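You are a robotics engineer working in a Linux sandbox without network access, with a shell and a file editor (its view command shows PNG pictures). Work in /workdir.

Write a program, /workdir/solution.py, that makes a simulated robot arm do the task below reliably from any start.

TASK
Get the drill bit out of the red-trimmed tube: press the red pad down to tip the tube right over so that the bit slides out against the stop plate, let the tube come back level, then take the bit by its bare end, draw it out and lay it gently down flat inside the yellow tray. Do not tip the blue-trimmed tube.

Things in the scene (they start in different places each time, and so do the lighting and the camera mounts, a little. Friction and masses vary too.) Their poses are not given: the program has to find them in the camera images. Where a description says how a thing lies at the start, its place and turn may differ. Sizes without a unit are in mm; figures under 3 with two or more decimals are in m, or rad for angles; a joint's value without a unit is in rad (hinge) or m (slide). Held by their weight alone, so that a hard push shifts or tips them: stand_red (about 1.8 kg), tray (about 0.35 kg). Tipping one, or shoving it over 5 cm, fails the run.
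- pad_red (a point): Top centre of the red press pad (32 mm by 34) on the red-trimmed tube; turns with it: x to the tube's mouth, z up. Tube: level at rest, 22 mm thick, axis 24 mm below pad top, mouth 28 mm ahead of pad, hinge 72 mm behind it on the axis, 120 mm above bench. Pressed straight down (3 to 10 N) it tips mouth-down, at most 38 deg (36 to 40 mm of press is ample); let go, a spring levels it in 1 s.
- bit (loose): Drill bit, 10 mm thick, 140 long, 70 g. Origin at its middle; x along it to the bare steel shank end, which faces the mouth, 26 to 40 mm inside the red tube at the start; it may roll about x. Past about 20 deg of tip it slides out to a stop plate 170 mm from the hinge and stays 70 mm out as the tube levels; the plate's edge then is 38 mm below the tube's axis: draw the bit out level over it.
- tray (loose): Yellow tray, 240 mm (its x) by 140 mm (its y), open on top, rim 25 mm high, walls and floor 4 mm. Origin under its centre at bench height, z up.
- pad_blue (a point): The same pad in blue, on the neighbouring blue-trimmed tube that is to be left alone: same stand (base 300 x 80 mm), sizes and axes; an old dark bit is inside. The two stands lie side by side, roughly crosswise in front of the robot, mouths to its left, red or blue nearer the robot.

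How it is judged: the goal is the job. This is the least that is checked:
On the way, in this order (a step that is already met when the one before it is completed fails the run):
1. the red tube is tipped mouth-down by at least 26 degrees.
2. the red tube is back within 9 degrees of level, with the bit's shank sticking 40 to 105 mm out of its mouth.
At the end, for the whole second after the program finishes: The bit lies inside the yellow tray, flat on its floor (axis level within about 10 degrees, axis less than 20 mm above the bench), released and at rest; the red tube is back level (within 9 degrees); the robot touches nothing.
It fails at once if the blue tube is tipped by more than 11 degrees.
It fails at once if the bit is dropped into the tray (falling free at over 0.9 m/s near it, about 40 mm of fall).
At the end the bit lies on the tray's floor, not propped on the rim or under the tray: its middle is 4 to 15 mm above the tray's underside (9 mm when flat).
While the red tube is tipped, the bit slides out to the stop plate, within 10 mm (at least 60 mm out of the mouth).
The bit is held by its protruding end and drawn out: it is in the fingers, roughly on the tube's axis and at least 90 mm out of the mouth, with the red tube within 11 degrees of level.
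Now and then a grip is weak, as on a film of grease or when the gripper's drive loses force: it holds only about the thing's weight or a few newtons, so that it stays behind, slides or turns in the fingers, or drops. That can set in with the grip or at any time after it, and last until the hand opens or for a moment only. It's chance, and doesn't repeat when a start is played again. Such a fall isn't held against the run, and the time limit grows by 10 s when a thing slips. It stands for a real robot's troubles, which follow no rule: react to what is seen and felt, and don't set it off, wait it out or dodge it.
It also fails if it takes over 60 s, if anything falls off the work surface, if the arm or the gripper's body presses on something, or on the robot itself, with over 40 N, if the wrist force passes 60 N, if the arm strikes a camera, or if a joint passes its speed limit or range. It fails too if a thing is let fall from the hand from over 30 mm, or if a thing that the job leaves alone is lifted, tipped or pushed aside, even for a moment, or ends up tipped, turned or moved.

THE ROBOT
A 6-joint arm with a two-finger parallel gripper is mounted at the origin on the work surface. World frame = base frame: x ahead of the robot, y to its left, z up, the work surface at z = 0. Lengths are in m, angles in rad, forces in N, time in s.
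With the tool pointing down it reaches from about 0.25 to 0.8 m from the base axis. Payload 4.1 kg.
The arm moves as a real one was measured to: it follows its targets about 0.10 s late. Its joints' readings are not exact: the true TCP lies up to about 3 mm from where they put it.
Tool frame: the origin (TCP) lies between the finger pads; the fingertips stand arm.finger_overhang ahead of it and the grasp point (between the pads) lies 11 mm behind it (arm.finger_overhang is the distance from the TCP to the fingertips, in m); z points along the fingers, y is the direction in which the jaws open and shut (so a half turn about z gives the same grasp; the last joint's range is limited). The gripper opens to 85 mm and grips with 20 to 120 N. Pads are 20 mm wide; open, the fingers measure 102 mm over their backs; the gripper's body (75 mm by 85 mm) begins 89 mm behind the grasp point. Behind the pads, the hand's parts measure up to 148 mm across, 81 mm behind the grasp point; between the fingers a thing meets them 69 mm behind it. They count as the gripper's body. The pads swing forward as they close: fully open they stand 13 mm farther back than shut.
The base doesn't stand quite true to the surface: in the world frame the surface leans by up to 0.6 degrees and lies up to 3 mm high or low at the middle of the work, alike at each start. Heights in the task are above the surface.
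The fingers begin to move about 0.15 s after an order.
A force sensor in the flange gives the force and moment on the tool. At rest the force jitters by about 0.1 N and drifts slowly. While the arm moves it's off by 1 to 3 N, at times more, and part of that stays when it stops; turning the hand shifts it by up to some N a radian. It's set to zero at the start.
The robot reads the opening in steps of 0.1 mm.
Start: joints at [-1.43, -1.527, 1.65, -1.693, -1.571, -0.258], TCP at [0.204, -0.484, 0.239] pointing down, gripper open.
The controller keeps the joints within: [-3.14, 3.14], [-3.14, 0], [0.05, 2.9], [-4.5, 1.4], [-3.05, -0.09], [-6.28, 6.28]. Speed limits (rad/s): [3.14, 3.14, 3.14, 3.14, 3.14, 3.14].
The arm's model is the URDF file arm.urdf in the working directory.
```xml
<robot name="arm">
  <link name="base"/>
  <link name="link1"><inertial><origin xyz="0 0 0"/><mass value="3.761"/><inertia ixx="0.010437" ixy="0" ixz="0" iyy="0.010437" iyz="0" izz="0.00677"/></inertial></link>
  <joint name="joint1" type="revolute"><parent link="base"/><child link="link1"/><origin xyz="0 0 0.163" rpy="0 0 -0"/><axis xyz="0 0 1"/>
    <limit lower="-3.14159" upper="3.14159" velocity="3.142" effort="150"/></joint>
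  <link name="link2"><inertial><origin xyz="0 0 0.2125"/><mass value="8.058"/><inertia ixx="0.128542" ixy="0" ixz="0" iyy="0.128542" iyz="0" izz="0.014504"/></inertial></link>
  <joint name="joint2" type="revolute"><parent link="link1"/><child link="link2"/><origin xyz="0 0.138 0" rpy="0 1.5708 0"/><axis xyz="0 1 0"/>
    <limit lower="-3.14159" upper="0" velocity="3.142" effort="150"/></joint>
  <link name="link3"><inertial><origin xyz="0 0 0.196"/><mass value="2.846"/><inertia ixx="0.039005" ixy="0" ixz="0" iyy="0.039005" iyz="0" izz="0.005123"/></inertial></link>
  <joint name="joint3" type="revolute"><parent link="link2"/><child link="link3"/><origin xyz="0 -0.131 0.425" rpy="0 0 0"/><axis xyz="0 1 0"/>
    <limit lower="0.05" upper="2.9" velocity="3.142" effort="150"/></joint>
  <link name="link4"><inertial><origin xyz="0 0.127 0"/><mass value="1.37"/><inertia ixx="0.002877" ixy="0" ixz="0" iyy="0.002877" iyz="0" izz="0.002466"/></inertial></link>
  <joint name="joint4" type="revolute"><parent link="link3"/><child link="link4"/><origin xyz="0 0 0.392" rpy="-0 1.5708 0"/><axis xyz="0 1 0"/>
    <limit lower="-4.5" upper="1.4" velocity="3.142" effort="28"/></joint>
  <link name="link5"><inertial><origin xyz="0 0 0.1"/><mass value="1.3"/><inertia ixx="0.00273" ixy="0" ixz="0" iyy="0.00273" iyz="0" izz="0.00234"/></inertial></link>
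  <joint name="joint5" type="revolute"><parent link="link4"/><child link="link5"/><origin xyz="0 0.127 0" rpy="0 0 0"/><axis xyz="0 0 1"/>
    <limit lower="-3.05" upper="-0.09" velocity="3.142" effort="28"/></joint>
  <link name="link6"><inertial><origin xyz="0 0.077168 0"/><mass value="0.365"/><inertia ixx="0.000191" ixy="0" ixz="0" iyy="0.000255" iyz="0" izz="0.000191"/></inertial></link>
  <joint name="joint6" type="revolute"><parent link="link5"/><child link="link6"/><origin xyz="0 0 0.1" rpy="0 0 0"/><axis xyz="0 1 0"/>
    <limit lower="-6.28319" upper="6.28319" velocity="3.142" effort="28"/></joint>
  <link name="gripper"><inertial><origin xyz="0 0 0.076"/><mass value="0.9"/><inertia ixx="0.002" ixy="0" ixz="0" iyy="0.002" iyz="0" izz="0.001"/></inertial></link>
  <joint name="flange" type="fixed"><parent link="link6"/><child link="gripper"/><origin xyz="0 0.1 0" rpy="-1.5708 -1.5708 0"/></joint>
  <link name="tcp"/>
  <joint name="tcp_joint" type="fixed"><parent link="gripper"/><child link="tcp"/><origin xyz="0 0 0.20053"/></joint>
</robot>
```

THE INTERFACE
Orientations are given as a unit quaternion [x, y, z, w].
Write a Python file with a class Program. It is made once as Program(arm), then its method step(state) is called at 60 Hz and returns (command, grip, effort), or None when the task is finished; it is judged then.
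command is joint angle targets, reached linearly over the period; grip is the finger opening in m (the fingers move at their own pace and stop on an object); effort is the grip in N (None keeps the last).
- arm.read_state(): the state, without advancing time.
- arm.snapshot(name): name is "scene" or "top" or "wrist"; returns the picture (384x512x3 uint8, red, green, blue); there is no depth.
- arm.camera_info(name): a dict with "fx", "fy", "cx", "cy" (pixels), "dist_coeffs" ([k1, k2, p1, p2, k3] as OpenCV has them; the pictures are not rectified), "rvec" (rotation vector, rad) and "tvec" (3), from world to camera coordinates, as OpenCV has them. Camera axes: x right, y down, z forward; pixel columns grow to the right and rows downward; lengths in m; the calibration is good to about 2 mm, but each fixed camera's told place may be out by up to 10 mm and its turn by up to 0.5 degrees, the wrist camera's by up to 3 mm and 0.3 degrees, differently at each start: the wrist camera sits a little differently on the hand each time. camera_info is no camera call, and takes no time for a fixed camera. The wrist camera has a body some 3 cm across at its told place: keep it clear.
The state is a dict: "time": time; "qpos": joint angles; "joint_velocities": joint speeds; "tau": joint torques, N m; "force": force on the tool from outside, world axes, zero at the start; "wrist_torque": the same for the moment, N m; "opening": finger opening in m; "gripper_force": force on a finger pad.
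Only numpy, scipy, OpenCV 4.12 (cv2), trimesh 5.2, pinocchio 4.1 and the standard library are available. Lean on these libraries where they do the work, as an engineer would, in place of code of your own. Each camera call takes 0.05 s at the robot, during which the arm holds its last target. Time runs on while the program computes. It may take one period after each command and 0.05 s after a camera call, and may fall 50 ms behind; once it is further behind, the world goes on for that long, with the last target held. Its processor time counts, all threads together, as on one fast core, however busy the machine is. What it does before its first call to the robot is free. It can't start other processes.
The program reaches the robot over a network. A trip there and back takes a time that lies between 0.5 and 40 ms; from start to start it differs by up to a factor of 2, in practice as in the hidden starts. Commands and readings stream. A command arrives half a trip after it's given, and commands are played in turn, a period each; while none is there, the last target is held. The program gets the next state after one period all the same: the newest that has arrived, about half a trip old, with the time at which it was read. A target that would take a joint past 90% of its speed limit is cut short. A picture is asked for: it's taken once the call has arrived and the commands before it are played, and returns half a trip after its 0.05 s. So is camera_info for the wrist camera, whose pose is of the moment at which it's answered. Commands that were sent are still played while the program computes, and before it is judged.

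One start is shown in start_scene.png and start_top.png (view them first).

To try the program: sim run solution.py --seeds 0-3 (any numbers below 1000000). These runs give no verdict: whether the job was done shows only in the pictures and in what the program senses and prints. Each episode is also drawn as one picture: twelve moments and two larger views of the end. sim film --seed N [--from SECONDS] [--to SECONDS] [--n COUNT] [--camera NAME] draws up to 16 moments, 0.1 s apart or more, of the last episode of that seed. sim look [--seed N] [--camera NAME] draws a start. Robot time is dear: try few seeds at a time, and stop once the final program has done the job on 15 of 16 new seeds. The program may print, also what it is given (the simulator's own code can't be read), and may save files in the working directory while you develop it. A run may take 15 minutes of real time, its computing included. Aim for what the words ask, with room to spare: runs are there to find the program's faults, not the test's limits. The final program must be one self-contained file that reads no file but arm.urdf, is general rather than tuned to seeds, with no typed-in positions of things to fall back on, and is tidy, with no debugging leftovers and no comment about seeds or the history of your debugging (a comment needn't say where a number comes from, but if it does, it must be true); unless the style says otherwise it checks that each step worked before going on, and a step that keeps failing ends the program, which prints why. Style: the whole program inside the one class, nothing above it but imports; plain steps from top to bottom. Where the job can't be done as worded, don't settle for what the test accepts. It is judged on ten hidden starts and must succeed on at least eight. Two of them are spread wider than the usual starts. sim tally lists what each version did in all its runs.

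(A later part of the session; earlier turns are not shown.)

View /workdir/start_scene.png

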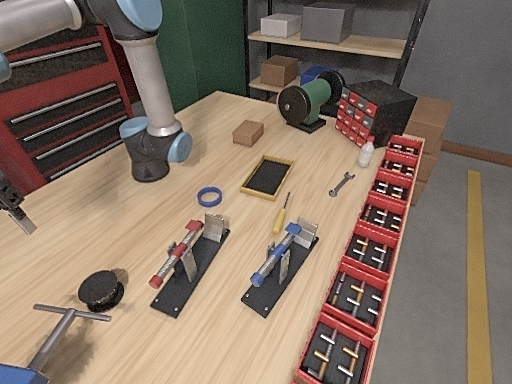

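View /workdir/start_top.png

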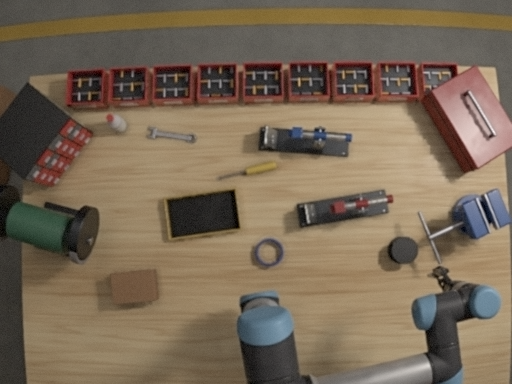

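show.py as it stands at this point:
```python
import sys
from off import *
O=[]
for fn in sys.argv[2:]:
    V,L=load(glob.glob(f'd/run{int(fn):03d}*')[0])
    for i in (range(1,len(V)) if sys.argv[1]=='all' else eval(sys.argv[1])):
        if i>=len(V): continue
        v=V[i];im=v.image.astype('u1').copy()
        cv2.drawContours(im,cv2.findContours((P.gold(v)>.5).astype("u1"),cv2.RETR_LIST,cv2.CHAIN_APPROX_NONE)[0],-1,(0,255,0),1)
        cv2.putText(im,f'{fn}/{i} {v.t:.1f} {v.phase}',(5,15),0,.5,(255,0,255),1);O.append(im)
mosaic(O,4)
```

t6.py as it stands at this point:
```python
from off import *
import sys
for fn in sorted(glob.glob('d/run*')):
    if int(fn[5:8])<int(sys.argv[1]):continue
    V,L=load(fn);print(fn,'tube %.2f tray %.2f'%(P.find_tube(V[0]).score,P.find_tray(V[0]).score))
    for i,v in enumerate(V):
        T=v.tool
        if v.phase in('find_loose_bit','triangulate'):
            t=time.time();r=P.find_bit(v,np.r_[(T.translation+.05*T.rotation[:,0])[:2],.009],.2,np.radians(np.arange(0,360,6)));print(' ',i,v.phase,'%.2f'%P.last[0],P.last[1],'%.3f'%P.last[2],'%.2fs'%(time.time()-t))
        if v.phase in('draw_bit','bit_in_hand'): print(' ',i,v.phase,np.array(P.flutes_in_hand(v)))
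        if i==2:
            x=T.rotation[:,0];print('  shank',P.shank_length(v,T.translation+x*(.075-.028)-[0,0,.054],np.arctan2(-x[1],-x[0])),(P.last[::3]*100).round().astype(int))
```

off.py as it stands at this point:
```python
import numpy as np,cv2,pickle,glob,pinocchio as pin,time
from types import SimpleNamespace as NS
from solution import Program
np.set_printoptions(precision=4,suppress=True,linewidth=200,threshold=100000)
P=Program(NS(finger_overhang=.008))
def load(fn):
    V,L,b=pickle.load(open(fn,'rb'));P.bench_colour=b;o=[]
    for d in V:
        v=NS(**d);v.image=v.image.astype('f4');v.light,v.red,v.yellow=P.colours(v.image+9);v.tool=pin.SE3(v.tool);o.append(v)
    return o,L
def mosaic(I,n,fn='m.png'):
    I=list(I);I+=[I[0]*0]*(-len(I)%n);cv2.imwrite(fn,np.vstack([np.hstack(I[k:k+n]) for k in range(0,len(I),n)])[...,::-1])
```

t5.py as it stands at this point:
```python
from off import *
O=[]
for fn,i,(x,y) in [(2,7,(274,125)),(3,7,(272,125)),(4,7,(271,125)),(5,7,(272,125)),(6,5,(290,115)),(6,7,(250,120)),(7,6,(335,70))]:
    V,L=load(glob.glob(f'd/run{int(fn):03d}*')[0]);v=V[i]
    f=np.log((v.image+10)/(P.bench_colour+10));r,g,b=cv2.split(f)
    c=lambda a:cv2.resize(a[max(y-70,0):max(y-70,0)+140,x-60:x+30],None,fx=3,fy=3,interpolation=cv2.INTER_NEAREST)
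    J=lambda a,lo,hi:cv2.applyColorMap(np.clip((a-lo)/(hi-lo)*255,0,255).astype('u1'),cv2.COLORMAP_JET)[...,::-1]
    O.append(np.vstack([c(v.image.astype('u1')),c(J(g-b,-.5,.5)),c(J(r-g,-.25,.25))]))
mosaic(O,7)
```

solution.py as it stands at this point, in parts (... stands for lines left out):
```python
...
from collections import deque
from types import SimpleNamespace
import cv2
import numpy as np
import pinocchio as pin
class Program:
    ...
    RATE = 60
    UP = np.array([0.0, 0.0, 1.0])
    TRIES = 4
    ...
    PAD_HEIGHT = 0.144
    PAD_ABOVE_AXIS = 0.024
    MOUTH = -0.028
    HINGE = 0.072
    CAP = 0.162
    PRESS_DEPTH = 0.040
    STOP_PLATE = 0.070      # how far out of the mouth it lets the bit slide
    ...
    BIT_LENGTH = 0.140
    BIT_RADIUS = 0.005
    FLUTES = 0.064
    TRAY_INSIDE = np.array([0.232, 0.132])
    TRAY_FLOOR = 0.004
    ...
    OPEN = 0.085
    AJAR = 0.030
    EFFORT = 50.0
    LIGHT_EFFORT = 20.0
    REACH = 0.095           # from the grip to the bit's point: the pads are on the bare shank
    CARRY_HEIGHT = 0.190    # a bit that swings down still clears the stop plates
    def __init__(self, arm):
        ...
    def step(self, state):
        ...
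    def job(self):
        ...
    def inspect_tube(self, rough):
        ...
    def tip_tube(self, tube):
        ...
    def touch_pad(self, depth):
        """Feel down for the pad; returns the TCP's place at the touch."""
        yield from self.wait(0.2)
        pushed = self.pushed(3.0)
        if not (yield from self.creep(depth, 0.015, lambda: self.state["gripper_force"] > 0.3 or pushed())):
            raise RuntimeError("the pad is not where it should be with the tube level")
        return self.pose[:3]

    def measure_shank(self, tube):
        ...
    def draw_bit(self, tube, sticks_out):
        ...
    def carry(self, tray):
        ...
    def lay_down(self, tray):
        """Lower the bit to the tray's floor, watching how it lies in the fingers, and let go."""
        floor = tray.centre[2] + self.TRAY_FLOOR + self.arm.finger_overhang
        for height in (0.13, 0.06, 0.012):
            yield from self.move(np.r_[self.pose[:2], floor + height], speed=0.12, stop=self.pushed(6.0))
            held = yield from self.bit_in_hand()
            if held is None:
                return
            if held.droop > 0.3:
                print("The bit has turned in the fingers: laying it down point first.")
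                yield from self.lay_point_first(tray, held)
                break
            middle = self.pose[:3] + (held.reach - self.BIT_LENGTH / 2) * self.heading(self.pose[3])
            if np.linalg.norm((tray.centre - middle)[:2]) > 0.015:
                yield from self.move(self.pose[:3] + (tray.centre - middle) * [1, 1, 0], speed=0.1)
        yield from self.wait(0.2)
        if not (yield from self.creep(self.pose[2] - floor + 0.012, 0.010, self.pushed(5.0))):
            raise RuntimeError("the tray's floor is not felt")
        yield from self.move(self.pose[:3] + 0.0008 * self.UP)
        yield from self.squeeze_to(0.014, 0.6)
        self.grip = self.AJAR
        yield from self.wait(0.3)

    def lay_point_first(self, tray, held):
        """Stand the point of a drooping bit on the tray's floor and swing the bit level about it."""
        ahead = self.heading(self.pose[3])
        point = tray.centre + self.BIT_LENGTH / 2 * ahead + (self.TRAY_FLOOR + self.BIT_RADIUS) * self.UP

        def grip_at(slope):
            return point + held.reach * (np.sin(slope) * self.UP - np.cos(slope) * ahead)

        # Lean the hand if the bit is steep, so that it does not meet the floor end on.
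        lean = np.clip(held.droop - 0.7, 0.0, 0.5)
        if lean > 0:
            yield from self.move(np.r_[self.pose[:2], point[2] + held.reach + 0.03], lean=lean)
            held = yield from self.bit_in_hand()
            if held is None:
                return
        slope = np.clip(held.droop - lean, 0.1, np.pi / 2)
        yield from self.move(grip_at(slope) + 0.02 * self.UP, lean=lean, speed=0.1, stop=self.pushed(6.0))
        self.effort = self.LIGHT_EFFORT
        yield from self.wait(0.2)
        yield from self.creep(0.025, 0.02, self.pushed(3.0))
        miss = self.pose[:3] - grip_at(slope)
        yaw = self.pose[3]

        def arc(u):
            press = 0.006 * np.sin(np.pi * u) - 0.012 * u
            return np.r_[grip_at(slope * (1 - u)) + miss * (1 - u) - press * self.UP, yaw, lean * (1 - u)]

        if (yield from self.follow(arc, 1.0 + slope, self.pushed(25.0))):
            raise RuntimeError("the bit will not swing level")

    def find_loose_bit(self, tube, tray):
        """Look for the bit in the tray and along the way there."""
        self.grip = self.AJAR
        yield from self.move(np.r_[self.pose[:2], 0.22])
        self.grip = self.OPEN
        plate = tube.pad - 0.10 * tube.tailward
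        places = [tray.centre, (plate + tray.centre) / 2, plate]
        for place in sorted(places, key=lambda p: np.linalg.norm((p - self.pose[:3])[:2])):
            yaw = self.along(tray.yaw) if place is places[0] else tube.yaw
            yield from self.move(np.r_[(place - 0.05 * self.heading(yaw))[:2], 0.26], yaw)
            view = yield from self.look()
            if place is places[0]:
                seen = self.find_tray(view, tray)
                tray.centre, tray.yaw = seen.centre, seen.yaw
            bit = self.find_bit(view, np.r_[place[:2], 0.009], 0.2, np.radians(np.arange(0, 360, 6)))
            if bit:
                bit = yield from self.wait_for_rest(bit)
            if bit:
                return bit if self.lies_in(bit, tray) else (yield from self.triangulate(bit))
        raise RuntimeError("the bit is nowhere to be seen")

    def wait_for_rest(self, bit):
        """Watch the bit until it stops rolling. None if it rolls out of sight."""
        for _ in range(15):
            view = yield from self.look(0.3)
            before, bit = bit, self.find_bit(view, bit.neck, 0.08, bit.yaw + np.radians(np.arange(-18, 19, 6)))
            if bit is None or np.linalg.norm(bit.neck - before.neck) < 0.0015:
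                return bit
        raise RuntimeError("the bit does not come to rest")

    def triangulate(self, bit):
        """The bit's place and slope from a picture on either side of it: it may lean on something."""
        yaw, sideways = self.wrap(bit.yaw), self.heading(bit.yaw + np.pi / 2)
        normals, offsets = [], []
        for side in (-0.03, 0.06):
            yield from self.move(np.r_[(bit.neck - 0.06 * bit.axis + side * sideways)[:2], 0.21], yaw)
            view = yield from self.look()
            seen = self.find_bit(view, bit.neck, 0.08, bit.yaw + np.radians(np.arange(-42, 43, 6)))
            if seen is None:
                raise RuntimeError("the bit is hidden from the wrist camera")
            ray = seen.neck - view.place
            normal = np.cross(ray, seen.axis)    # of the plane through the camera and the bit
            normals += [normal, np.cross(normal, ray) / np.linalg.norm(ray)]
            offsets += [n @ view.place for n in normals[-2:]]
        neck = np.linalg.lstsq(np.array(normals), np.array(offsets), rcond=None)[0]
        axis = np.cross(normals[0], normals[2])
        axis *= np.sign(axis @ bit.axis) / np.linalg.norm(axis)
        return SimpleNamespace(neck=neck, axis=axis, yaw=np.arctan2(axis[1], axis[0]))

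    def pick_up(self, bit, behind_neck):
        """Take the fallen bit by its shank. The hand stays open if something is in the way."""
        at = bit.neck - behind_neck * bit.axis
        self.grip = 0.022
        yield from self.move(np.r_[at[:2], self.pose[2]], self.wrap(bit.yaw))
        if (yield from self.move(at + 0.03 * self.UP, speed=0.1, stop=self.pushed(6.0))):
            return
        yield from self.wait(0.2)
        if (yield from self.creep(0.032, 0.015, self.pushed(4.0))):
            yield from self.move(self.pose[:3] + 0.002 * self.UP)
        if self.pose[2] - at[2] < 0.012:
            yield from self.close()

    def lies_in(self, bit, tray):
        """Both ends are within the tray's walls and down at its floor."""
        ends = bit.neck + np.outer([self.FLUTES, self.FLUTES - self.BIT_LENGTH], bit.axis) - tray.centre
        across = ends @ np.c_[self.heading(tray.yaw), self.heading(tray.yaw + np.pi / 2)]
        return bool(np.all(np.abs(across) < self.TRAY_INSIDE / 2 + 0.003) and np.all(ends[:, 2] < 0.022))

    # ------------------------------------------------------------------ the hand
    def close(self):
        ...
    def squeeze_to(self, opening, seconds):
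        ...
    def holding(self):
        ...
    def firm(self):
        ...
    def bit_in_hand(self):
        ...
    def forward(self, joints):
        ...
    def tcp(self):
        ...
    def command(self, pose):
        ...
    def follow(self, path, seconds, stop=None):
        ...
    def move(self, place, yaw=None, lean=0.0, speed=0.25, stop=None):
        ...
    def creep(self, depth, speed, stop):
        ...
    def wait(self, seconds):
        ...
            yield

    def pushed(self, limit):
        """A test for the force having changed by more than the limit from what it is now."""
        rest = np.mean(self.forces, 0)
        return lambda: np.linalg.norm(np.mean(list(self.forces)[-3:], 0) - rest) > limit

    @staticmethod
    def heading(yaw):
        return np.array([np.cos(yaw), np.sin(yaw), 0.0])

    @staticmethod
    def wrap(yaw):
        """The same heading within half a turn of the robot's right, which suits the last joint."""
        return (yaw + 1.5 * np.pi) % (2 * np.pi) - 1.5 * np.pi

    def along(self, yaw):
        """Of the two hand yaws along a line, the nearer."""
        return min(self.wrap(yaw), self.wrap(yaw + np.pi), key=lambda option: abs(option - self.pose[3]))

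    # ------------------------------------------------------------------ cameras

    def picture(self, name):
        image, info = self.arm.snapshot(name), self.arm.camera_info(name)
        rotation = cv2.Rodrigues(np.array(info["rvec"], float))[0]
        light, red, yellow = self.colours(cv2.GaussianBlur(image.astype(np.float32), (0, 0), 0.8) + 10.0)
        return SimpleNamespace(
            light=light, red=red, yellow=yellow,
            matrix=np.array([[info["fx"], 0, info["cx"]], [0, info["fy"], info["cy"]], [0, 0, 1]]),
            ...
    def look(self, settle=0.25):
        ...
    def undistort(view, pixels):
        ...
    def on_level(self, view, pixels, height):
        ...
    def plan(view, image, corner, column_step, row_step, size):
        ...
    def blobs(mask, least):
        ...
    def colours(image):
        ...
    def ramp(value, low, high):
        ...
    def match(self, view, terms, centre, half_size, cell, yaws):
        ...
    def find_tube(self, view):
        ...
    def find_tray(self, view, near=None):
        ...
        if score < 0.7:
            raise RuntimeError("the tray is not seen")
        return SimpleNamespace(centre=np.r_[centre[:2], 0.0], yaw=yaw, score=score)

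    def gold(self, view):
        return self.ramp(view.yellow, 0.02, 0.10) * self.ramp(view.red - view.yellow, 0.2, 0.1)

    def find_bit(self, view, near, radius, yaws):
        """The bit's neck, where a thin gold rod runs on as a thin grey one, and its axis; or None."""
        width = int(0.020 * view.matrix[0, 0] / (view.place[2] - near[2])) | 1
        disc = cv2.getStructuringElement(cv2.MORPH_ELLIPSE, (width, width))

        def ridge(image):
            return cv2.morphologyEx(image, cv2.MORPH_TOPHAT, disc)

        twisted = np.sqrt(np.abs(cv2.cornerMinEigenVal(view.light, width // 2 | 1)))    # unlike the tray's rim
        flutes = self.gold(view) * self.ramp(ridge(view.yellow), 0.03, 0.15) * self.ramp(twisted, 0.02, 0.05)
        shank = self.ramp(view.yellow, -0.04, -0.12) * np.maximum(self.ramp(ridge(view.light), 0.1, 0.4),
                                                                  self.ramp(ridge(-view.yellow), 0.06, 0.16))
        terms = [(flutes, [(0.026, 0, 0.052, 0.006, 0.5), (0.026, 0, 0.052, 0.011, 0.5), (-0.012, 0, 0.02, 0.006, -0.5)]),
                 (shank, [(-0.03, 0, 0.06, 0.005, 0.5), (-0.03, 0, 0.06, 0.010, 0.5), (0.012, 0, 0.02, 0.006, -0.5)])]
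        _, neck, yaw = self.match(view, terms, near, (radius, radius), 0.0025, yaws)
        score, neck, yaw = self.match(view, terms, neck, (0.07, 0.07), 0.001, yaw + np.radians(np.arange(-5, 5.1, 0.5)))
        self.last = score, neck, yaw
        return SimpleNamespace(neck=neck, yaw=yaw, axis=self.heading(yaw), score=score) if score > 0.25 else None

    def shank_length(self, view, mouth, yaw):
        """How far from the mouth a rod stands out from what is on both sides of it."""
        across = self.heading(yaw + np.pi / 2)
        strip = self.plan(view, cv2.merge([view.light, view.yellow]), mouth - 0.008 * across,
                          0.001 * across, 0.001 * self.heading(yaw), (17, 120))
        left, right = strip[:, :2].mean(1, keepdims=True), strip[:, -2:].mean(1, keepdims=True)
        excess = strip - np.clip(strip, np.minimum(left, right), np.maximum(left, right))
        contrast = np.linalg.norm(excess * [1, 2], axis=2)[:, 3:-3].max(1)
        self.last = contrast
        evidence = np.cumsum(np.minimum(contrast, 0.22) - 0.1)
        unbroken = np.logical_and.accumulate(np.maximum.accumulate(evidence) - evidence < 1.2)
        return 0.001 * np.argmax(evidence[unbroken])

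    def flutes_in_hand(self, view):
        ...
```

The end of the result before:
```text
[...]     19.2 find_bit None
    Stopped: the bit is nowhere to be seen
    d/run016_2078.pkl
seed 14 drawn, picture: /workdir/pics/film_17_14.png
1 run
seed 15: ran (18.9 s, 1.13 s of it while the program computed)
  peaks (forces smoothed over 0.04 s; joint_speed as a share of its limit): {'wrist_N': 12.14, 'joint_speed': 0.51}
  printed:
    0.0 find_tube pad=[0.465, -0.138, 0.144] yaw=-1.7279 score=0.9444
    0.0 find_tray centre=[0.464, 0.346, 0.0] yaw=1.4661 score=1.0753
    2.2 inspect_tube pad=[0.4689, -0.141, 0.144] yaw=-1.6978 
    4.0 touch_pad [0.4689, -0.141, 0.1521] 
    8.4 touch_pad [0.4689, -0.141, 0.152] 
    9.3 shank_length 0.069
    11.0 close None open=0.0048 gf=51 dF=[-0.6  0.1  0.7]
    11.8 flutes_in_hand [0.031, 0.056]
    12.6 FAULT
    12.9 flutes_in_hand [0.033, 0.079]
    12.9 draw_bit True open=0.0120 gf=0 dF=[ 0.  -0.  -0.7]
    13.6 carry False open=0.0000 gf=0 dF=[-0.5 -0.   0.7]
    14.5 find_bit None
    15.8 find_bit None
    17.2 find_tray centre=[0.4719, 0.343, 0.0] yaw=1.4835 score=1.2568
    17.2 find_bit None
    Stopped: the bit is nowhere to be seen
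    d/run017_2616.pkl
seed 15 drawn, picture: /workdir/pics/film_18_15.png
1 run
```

```bash
cd /workdir; python show.py '[4,5,6,7]' 16 17; python show.py '[6,7,9,10]' 15; cp m.png m2.png;  python show.py '[4,5,6,7]' 16 17; python t6.py 15 | grep -v bit_in;  python -c "
from off import *
V,L=load(glob.glob('d/run015*')[0]);print(L[(L[:,0]>22.3)&(L[:,0]<24.6)][::4])"
```

View /workdir/m.png

```text
d/run015_5940.pkl tube 0.98 tray 1.09
  shank 0.069 [12 33 44 45 60 15 12  3 15 37 31 25 22 29 32 30 27 19 16 38 42 44 42 13  5  4  5  6  8  7  6  4  7  9  7  8  7  7  5  3]
  3 draw_bit [0.031 0.056]
  4 draw_bit [0.012 0.041]
  6 find_loose_bit 0.24 [ 0.4579 -0.0539  0.009 ] 4.581 0.20s
  7 find_loose_bit 0.38 [ 0.4602 -0.0515  0.009 ] 4.573 0.20s
  8 find_loose_bit 0.38 [ 0.4602 -0.0515  0.009 ] 4.573 0.20s
  9 triangulate 0.55 [ 0.4584 -0.0544  0.009 ] 4.581 0.21s
  10 triangulate 0.47 [ 0.4585 -0.0539  0.009 ] 4.573 0.20s
  14 find_loose_bit 0.86 [0.5341 0.2175 0.009 ] 5.044 0.20s
  15 find_loose_bit 0.86 [0.5341 0.218  0.009 ] 5.044 0.20s
d/run016_2078.pkl tube 0.96 tray 1.14
  shank 0.069 [ 2 13 24 54 58 34 33 28 28 29 26 27 26 28 31 32 32 36 24 21 29 30 29 13  3  2  2  1  2  2  2  1  1  2  2  1  0  1  1  1]
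  3 draw_bit [0.03  0.055]
  4 draw_bit [0.03  0.093]
  5 find_loose_bit 0.01 [0.3834 0.4551 0.009 ] 6.030 0.21s
  6 find_loose_bit 0.01 [0.5201 0.0402 0.009 ] 0.934 0.20s
  7 find_loose_bit 0.08 [0.5344 0.0264 0.009 ] 3.081 0.20s
d/run017_2616.pkl tube 0.94 tray 1.07
  shank 0.069 [11 21 62 66 65 46 44 37 38 45 45 45 42 38 37 36 38 32 15 22 26 27 25 10  4  3  3  1  1  1  1  2  3  3  3  4  4  3  4  2]
  3 draw_bit [0.031 0.056]
  4 draw_bit [0.033 0.079]
  5 find_loose_bit 0.21 [0.4931 0.0157 0.009 ] 4.590 0.20s
  6 find_loose_bit 0.06 [0.4972 0.0182 0.009 ] 4.616 0.20s
  7 find_loose_bit 0.02 [0.3814 0.4831 0.009 ] 5.856 0.20s
[[22.3083  0.4627 -0.024   0.0211 -0.7519  0.4793  0.6308  0.022   0.      0.022 ]
 [22.375   0.4627 -0.024   0.0201 -1.0094  0.1565  0.3645  0.022   0.      0.022 ]
 [22.4417  0.4627 -0.024   0.0191 -0.1399  0.152   0.438   0.022   0.      0.022 ]
 [22.5083  0.4627 -0.024   0.0181 -0.3316  0.4952  0.6819  0.022   0.      0.022 ]
 [22.575   0.4627 -0.024   0.0171 -0.3077 -0.1333  0.6056  0.022   0.      0.022 ]
 [22.6417  0.4627 -0.024   0.0161 -0.4295  0.1172  0.4326  0.022   0.      0.022 ]
 [22.7083  0.4627 -0.024   0.0151 -0.9453  0.0174  0.5755  0.022   0.      0.022 ]
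 [22.775   0.4627 -0.024   0.0141 -0.4873  0.141   0.4471  0.022   0.      0.022 ]
 [22.8417  0.4627 -0.024   0.0131 -0.3764  0.257   0.2461  0.022   0.      0.022 ]
 [22.9083  0.4627 -0.024   0.0121 -0.6081 -0.0416  1.0184  0.022   0.      0.022 ]
 [22.975   0.4627 -0.024   0.0111 -0.4704  0.029   0.8232  0.022   0.      0.022 ]
 [23.0417  0.4627 -0.024   0.0101 -1.0796  0.1321  0.6485  0.022   0.      0.022 ]
 [23.1083  0.4627 -0.024   0.0091 -0.3688  0.1817  0.0186  0.022   0.      0.022 ]
 [23.175   0.4628 -0.0241  0.0082 -7.1965  2.51   23.0129  0.022  11.1391  0.022 ]
 [23.2417  0.4629 -0.0241  0.0084 -7.3525  1.921  15.0706  0.022   7.2733  0.022 ]
 [23.3083  0.4627 -0.024   0.0089 -0.7486  0.1021  0.3611  0.022   0.      0.018 ]
 [23.375   0.4627 -0.024   0.0098 -0.7321  0.5793  0.1905  0.022   0.      0.018 ]
 [23.4417  0.4627 -0.024   0.0102 -0.9551  0.5308  0.0666  0.022   0.      0.0164]
 [23.5083  0.4627 -0.024   0.0103 -1.0331  0.5871 -0.1299  0.0189  0.      0.0133]
 [23.575   0.4627 -0.024   0.0103 -0.7215  0.4668  0.0894  0.018   0.      0.0102]
 [23.6417  0.4627 -0.024   0.0103 -0.8442  0.296   0.0859  0.0159  0.      0.007 ]
 [23.7083  0.4627 -0.024   0.0103 -0.7372  0.599   0.1948  0.0129  0.      0.0039]
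 [23.775   0.4627 -0.024   0.0103 -0.2342  0.5138 -0.433   0.0098  1.9654  0.0008]
 [23.8417  0.4627 -0.024   0.0103 -1.3468  0.4843  1.4548  0.0072 27.9497  0.    ]
 [23.9083  0.4627 -0.024   0.0104 -1.8549  0.7723  2.5832  0.0052 49.7618  0.    ]
 [23.975   0.4627 -0.024   0.0104 -1.5746  0.9682  2.0796  0.0052 49.7449  0.    ]
 [24.0417  0.4627 -0.024   0.0104 -1.6941  0.5621  2.2177  0.0052 49.7425  0.    ]
 [24.1083  0.4627 -0.024   0.0104 -1.7908  0.6929  2.2845  0.0052 49.7422  0.    ]
 [24.175   0.4627 -0.024   0.0104 -1.9615  0.9244  2.3856  0.0052 49.7424  0.    ]
 [24.2417  0.4627 -0.024   0.0104 -1.5857  0.9161  2.1495  0.0052 49.7425  0.    ]
 [24.3083  0.4627 -0.024   0.0104 -1.4798  0.7689  1.9617  0.0052 49.7158  0.    ]
 [24.375   0.4627 -0.024   0.0106 -0.8658  0.7573 -0.9646  0.0052 49.4734  0.    ]
 [24.4417  0.4626 -0.024   0.0115 -1.4833  0.4717 -1.1587  0.0052 49.4554  0.    ]
 [24.5083  0.4625 -0.0239  0.0139 -1.0211  0.281  -0.9661  0.0052 49.4582  0.    ]
 [24.575   0.4625 -0.0239  0.018  -1.061  -0.2917 -1.6517  0.0052 49.4579  0.    ]]
```

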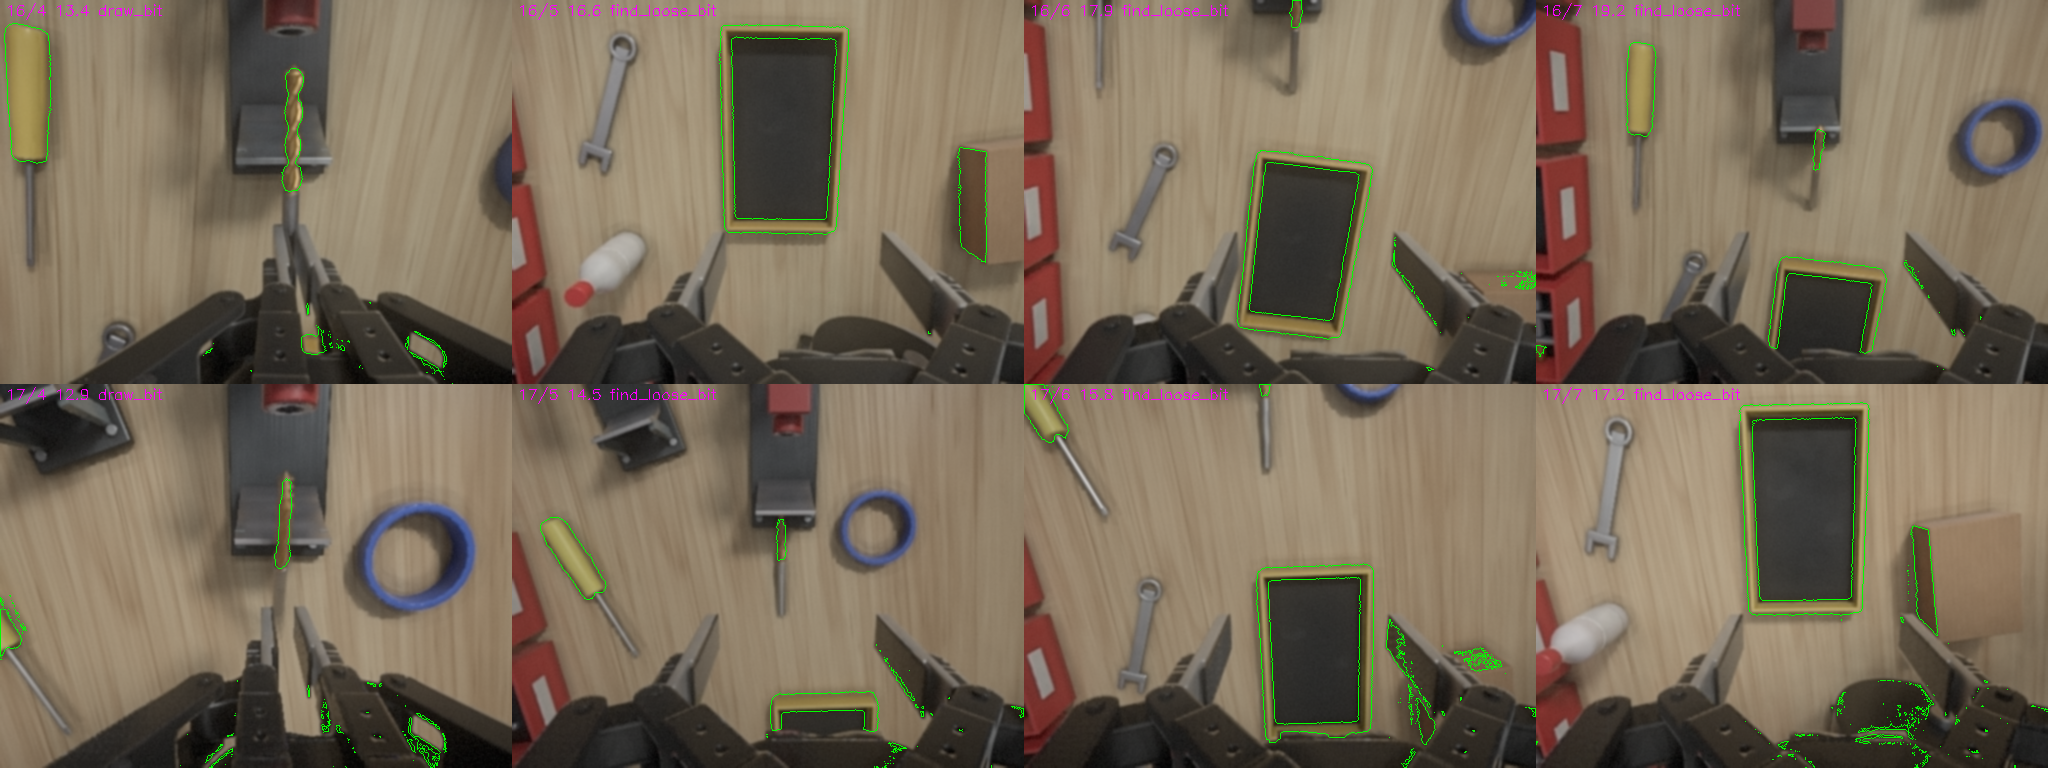

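```bash
cd /workdir; cat > t5.py <<'E'
from off import *
O=[]
for fn,i,(x,y) in [(15,6,(274,170)),(15,7,(274,100)),(16,7,(282,165)),(17,5,(270,175)),(6,5,(290,115)),(14,5,(300,115))]:
    V,L=load(glob.glob(f'd/run{int(fn):03d}*')[0]);v=V[i]
    c=lambda a:cv2.resize(a[max(y-70,0):max(y-70,0)+140,x-45:x+45],None,fx=3,fy=3,interpolation=cv2.INTER_NEAREST)
    J=lambda a,lo,hi:cv2.applyColorMap(np.clip((a-lo)/(hi-lo)*255,0,255).astype('u1'),cv2.COLORMAP_JET)[...,::-1]
    tw=np.sqrt(np.abs(cv2.cornerMinEigenVal(v.light,7)))
    O.append(np.vstack([c(v.image.astype('u1')),c(J(v.yellow,-.3,.3)),c(J(v.light,-1,.5)),c(J(tw,0,.1))]))
mosaic(O,6)
E
python t5.py
```

View /workdir/m.png

View /workdir/pics/film_17_14.png

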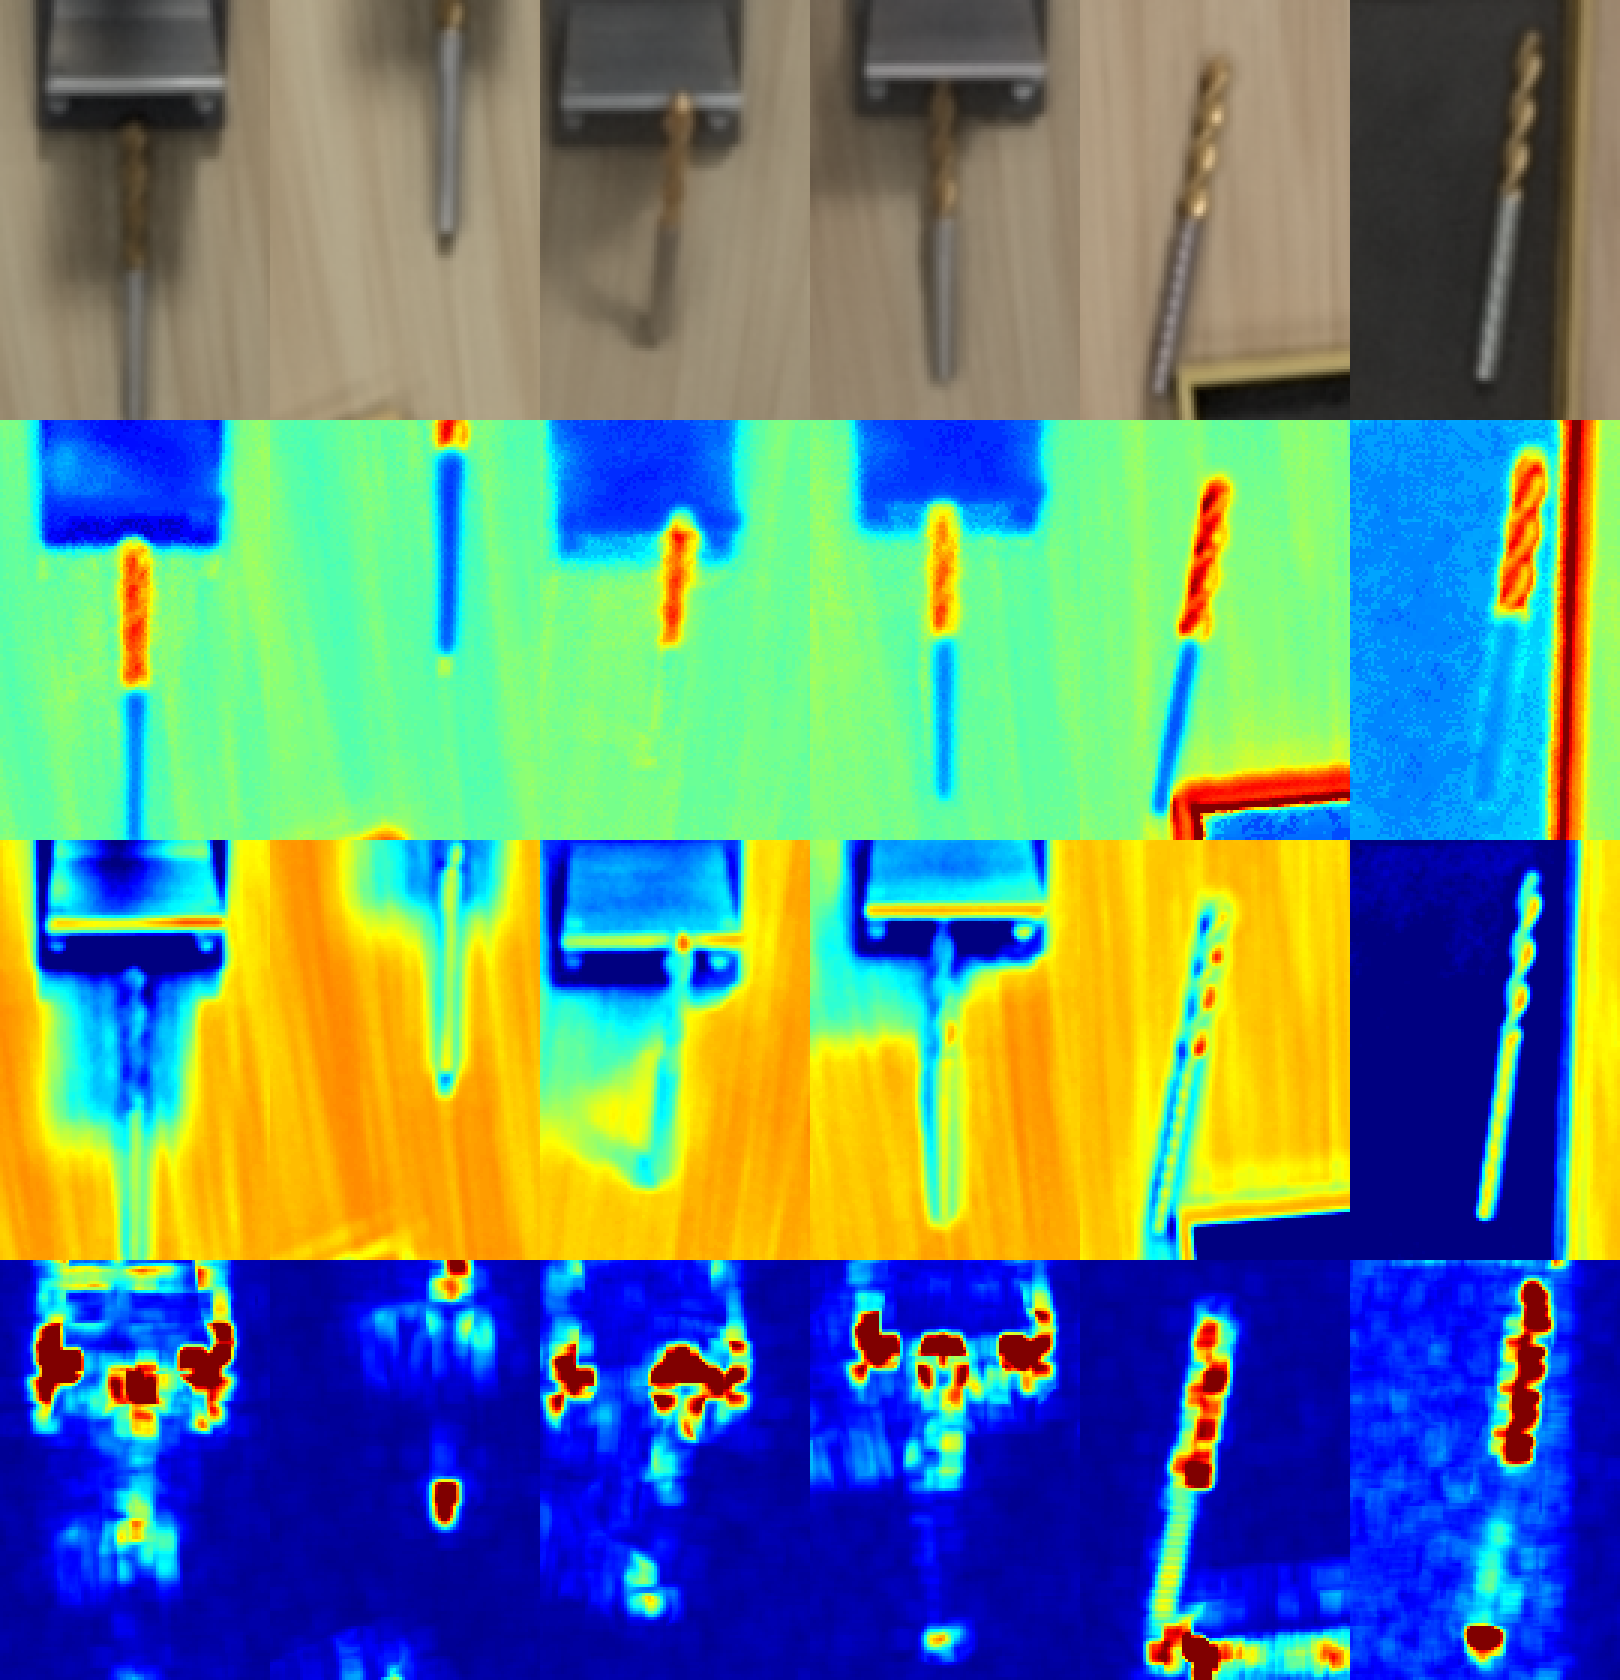

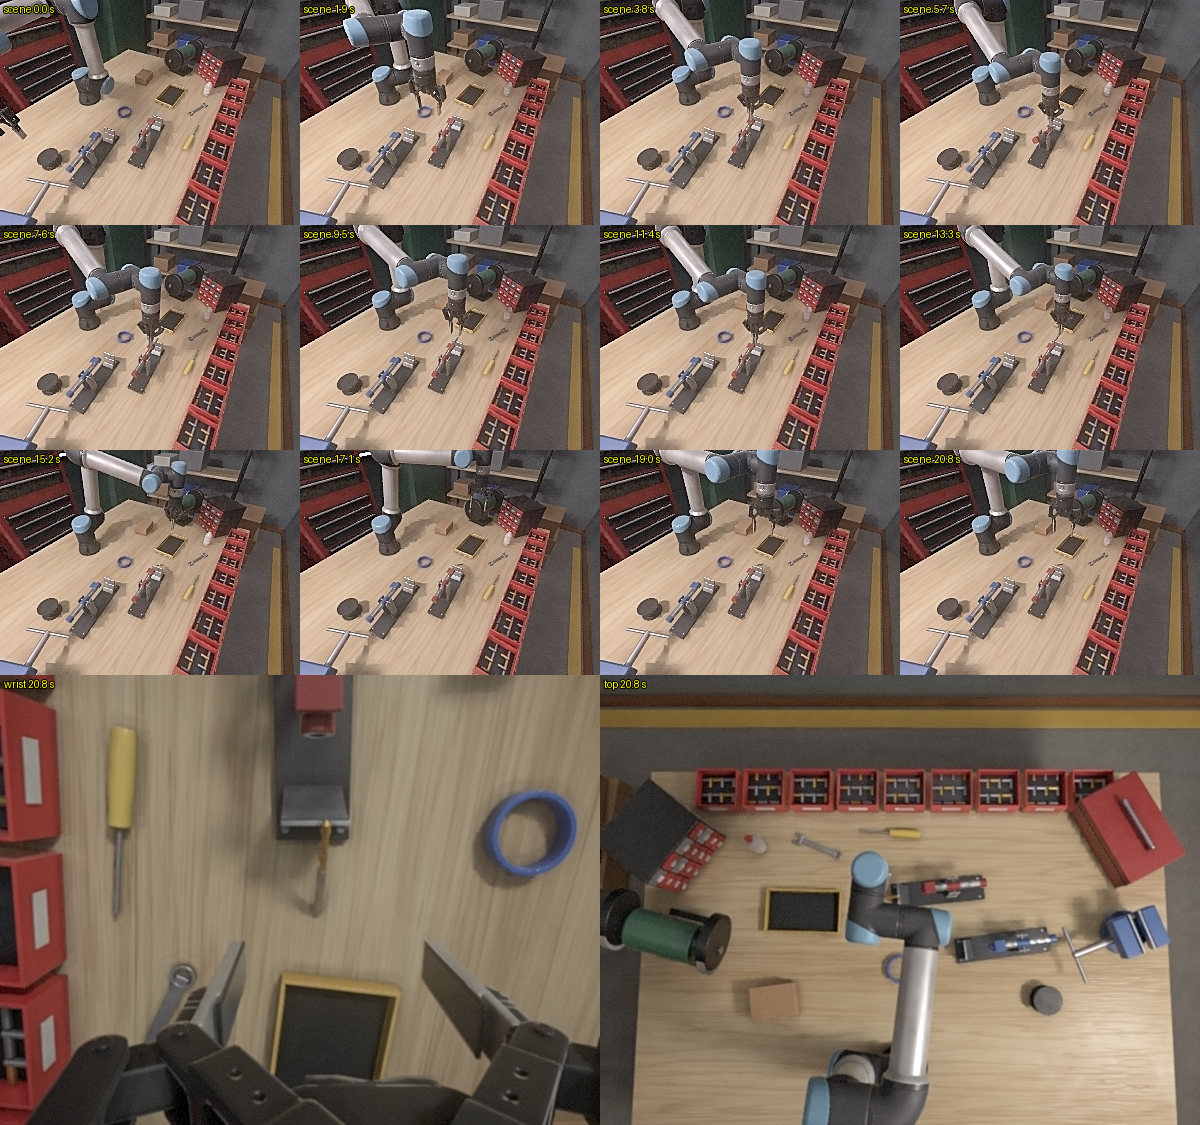

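```bash
cd /workdir; python - <<'E'
s=open('solution.py').read()
def rep(a,b):
    global s
    assert a in s,a
    s=s.replace(a,b)
def cut(a,b,new):
    global s
    i=s.index(a); j=s.index(b,i) if b else len(s); s=s[:i]+new+s[j:]
cut("    def find_bit(","    def shank_length",'''    def find_bit(self, view, tray, near, radius, yaws):
        """The bit's neck, where a thin gold rod runs on as a thin steel one, and its axis; or None."""
        width = int(0.020 * view.matrix[0, 0] / (view.place[2] - near[2])) | 1
        disc = cv2.getStructuringElement(cv2.MORPH_ELLIPSE, (width, width))

        def ridge(image, low, high):
            return self.ramp(cv2.morphologyEx(image, cv2.MORPH_TOPHAT, disc), low, high)

        # The tray's rim is a thin gold line too: there, only the flutes' twist counts.
        outline = np.array([[1, 1], [1, -1], [-1, -1], [-1, 1]]) * self.TRAY_INSIDE / 2 @ self.axes(tray.yaw)
        clear = np.ones_like(view.light)
        for height in (0.0, 0.025):
            corners = self.project(view, tray.centre + outline + height * self.UP)
            cv2.polylines(clear, [np.int32(corners)], True, 0.0, int(1.5 * width))
        twist = self.ramp(np.sqrt(np.abs(cv2.cornerMinEigenVal(view.light, width // 2 | 1))), 0.025, 0.055)
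        flutes = self.gold(view) * ridge(view.yellow, 0.03, 0.13) * np.maximum(clear, twist)
        fingertips = self.project(view, [view.tool.act(np.array([0.01, 0.0, 0.0]))])[0]
        flutes[int(fingertips[1]):] = 0

        # Steel is grey, or darker than the bench where it mirrors it.
        grey = self.ramp(view.yellow, -0.04, -0.12)
        shank = np.max([grey * ridge(view.light, 0.1, 0.4), grey * ridge(-view.yellow, 0.06, 0.14),
                        0.8 * clear * self.ramp(view.yellow, 0.08, 0.03) * ridge(-view.light, 0.08, 0.25)], 0)

        def rod(length):
            return [(length / 2, 0, abs(length), 0.005, 0.5), (length / 2, 0, abs(length), 0.010, 0.5),
                    (-0.2 * length, 0, 0.02, 0.006, -0.5)]

        terms = [(flutes, rod(0.052)), (shank, rod(-0.058))]
        _, neck, yaw = self.match(view, terms, near, (radius, radius), 0.0025, yaws)
        score, neck, yaw = self.match(view, terms, neck, (0.07, 0.07), 0.001, yaw + np.radians(np.arange(-5, 5.1, 0.5)))
        self.last = score, neck, yaw
        return SimpleNamespace(neck=neck, yaw=yaw, axis=self.heading(yaw), score=score) if score > 0.2 else None

''')
rep("self.find_bit(view, ","self.find_bit(view, tray, ")
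rep("self.wait_for_rest(bit)","self.wait_for_rest(bit, tray)");rep("def wait_for_rest(self, bit)","def wait_for_rest(self, bit, tray)")
rep("self.triangulate(bit)","self.triangulate(bit, tray)");rep("def triangulate(self, bit)","def triangulate(self, bit, tray)")
rep("ends @ np.c_[self.heading(tray.yaw), self.heading(tray.yaw + np.pi / 2)]","ends @ self.axes(tray.yaw).T")
rep('''    @staticmethod
    def wrap(''','''    def axes(self, yaw):
        return np.array([self.heading(yaw), self.heading(yaw + np.pi / 2)])

    @staticmethod
    def wrap(''')
cut("    @staticmethod\n    def undistort","    @staticmethod\n    def plan",'''    @staticmethod
    def project(view, points):
        local = (np.array(points) - view.place) @ view.rotation.T
        return cv2.projectPoints(local, np.zeros(3), np.zeros(3), view.matrix, view.distortion)[0][:, 0]

    @staticmethod
    def on_level(view, pixels, height):
        """The world points at the given height that the pixels show."""
        ideal = cv2.undistortPoints(np.float64(pixels)[:, None], view.matrix, view.distortion)[:, 0]
        rays = np.c_[ideal, np.ones(len(pixels))] @ view.rotation
        return view.place + rays * (height - view.place[2]) / rays[:, 2:]

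''')
cut("    def pick_up","    def lies_in",'''    def pick_up(self, bit, behind_neck):
        """Take the fallen bit by its shank. The hand stays open if something is in the way."""
        at = bit.neck - behind_neck * bit.axis
        lean = np.clip(np.arcsin(bit.axis[2]), 0.0, 0.8)    # square to a bit whose point is propped up
        inward = np.sin(lean) * self.heading(bit.yaw) - np.cos(lean) * self.UP
        self.grip = 0.022
        yield from self.move(at - 0.16 * inward, self.wrap(bit.yaw), lean)
        if (yield from self.move(at - 0.016 * inward, lean=lean, speed=0.08, stop=self.pushed(6.0))):
            return
        yield from self.wait(0.2)
        if (yield from self.creep(0.018, 0.01, self.pushed(4.0), inward)):
            yield from self.move(self.pose[:3] - 0.002 * inward, lean=lean)
        yield from self.close()

''')
cut("    def creep","    def wait(",'''    def creep(self, depth, speed, stop, direction=-UP):
        """Advance at a steady speed until stop(), and stay there. False if that never comes."""
        start, way = self.pose, np.r_[direction, 0.0, 0.0]
        for gone in np.minimum(np.arange(0, depth + 0.15 * speed, speed / self.RATE), depth):
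            if stop():
                self.command(start + (self.tcp() - start[:3]) @ direction * way)
                return True
            self.command(start + gone * way)
            yield
        return False

''')
rep('''        self.effort = self.LIGHT_EFFORT
        yield from self.wait(0.2)
        yield from self.creep(0.025, 0.02, self.pushed(3.0))
''','''        yield from self.wait(0.2)
        yield from self.creep(0.025, 0.015, self.pushed(3.0))
        self.effort = self.LIGHT_EFFORT
''')
rep('''        yield from self.wait(0.2)
        if not (yield from self.creep(self.pose[2] - floor''','''        self.effort = self.LIGHT_EFFORT    # lets the floor square the bit in the fingers
        yield from self.wait(0.3)
        if not (yield from self.creep(self.pose[2] - floor''')
rep("floor + height], speed=0.12","floor + height], speed=0.08")
rep('''        places = [tray.centre, (plate + tray.centre) / 2, plate]
''','''        places = list(np.linspace(tray.centre, plate, 2 + int(np.linalg.norm((plate - tray.centre)[:2]) / 0.15)))
''')
rep('''        yield from self.move(np.r_[self.pose[:2], 0.22])
''','''        yield from self.move(np.r_[self.pose[:2], 0.22], lean=self.pose[4])
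''')
open('solution.py','w').write(s)
E
cat > t6.py <<'E'
from off import *
import sys
for fn in sorted(glob.glob('d/run*')):
    if int(fn[5:8])<int(sys.argv[1]):continue
    V,L=load(fn);tr=P.find_tray(V[0]);rough=P.find_tube(V[0])
    # top-camera offset from the pad touch
    k=np.argmax(L[:,8]>1);tr.centre[:2]+=L[k,1:3]-rough.pad[:2]
    print(fn)
    for i,v in enumerate(V):
        T=v.tool
        if v.phase in('find_loose_bit','triangulate') or (i==5 and '012' in fn):
            t=time.time();r=P.find_bit(v,tr,np.r_[(T.translation+.05*T.rotation[:,0])[:2],.009],.2,np.radians(np.arange(0,360,6)));print(' ',i,v.phase,'%.2f'%P.last[0],P.last[1],'%.3f'%P.last[2])
E
python t6.py 0
```

```text
d/run002_8192.pkl
  7 find_loose_bit 0.83 [0.4815 0.1355 0.009 ] 4.608
  8 find_loose_bit 0.82 [0.4825 0.1365 0.009 ] 4.608
d/run003_2946.pkl
  7 find_loose_bit 0.81 [0.5873 0.206  0.009 ] 4.398
  8 find_loose_bit 0.81 [0.5873 0.206  0.009 ] 4.398
d/run004_3004.pkl
  7 find_loose_bit 0.75 [0.6361 0.1411 0.009 ] 4.538
  8 find_loose_bit 0.63 [0.6328 0.1361 0.009 ] 4.538
  9 find_loose_bit 0.03 [ 0.7959 -0.1005  0.009 ] 2.409
  10 find_loose_bit 0.03 [ 0.7955 -0.0999  0.009 ] 2.409
  11 find_loose_bit 0.03 [ 0.7955 -0.1     0.009 ] 2.400
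d/run005_3667.pkl
  7 find_loose_bit 0.75 [0.5013 0.2054 0.009 ] 4.817
  8 find_loose_bit 0.72 [0.4993 0.205  0.009 ] 4.826
  9 find_loose_bit 0.07 [0.5473 0.1372 0.009 ] 5.585
d/run006_2445.pkl
  4 find_loose_bit 0.22 [0.5093 0.1564 0.009 ] 3.334
  5 find_loose_bit 0.80 [0.5891 0.0823 0.009 ] 4.485
  6 find_loose_bit 0.79 [0.5891 0.0823 0.009 ] 4.485
  7 triangulate 0.83 [0.5879 0.0831 0.009 ] 4.477
  8 triangulate 0.86 [0.5896 0.0822 0.009 ] 4.485
  12 find_loose_bit 0.88 [0.5233 0.2559 0.009 ] 4.747
  13 find_loose_bit 0.88 [0.5233 0.2559 0.009 ] 4.747
d/run007_9450.pkl
  7 find_loose_bit 0.20 [0.6367 0.4971 0.009 ] 4.468
  8 find_loose_bit 0.24 [0.6367 0.4966 0.009 ] 4.468
d/run008_2896.pkl
  7 find_loose_bit 0.85 [0.565  0.3361 0.009 ] 4.564
  8 find_loose_bit 0.86 [0.565  0.3361 0.009 ] 4.564
d/run009_5484.pkl
  8 find_loose_bit 0.88 [0.4452 0.242  0.009 ] 4.547
  9 find_loose_bit 0.88 [0.4452 0.242  0.009 ] 4.547
d/run010_9340.pkl
  7 find_loose_bit 0.75 [0.6095 0.2687 0.009 ] 4.564
  8 find_loose_bit 0.75 [0.6095 0.2687 0.009 ] 4.564
d/run011_9198.pkl
  10 find_loose_bit 0.88 [0.5488 0.1984 0.009 ] 4.564
  11 find_loose_bit 0.87 [0.5498 0.1984 0.009 ] 4.555
d/run012_5940.pkl
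  5 draw_bit 0.07 [ 0.5845 -0.1168  0.009 ] 4.390
d/run013_4217.pkl
  7 find_loose_bit 0.85 [0.5872 0.2517 0.009 ] 4.843
  8 find_loose_bit 0.86 [0.5871 0.2516 0.009 ] 4.843
d/run014_7914.pkl
  5 find_loose_bit 0.86 [0.4889 0.321  0.009 ] 4.451
  6 find_loose_bit 0.86 [0.4889 0.321  0.009 ] 4.451
d/run015_5940.pkl
  6 find_loose_bit 0.62 [ 0.4584 -0.0524  0.009 ] 4.573
  7 find_loose_bit 0.62 [ 0.4612 -0.0515  0.009 ] 4.581
  8 find_loose_bit 0.62 [ 0.4612 -0.0515  0.009 ] 4.581
  9 triangulate 0.80 [ 0.4594 -0.0534  0.009 ] 4.590
  10 triangulate 0.79 [ 0.4595 -0.0539  0.009 ] 4.573
  14 find_loose_bit 0.88 [0.5341 0.2175 0.009 ] 5.035
  15 find_loose_bit 0.87 [0.5341 0.218  0.009 ] 5.044
d/run016_2078.pkl
  5 find_loose_bit 0.11 [0.5624 0.4566 0.009 ] 4.267
  6 find_loose_bit 0.32 [0.5281 0.0617 0.009 ] 4.773
  7 find_loose_bit 0.46 [0.5244 0.0729 0.009 ] 4.712
d/run017_2616.pkl
  5 find_loose_bit 0.57 [0.4951 0.0157 0.009 ] 4.564
  6 find_loose_bit 0.16 [0.4972 0.0157 0.009 ] 4.581
  7 find_loose_bit 0.10 [0.5604 0.4656 0.009 ] 3.962
```

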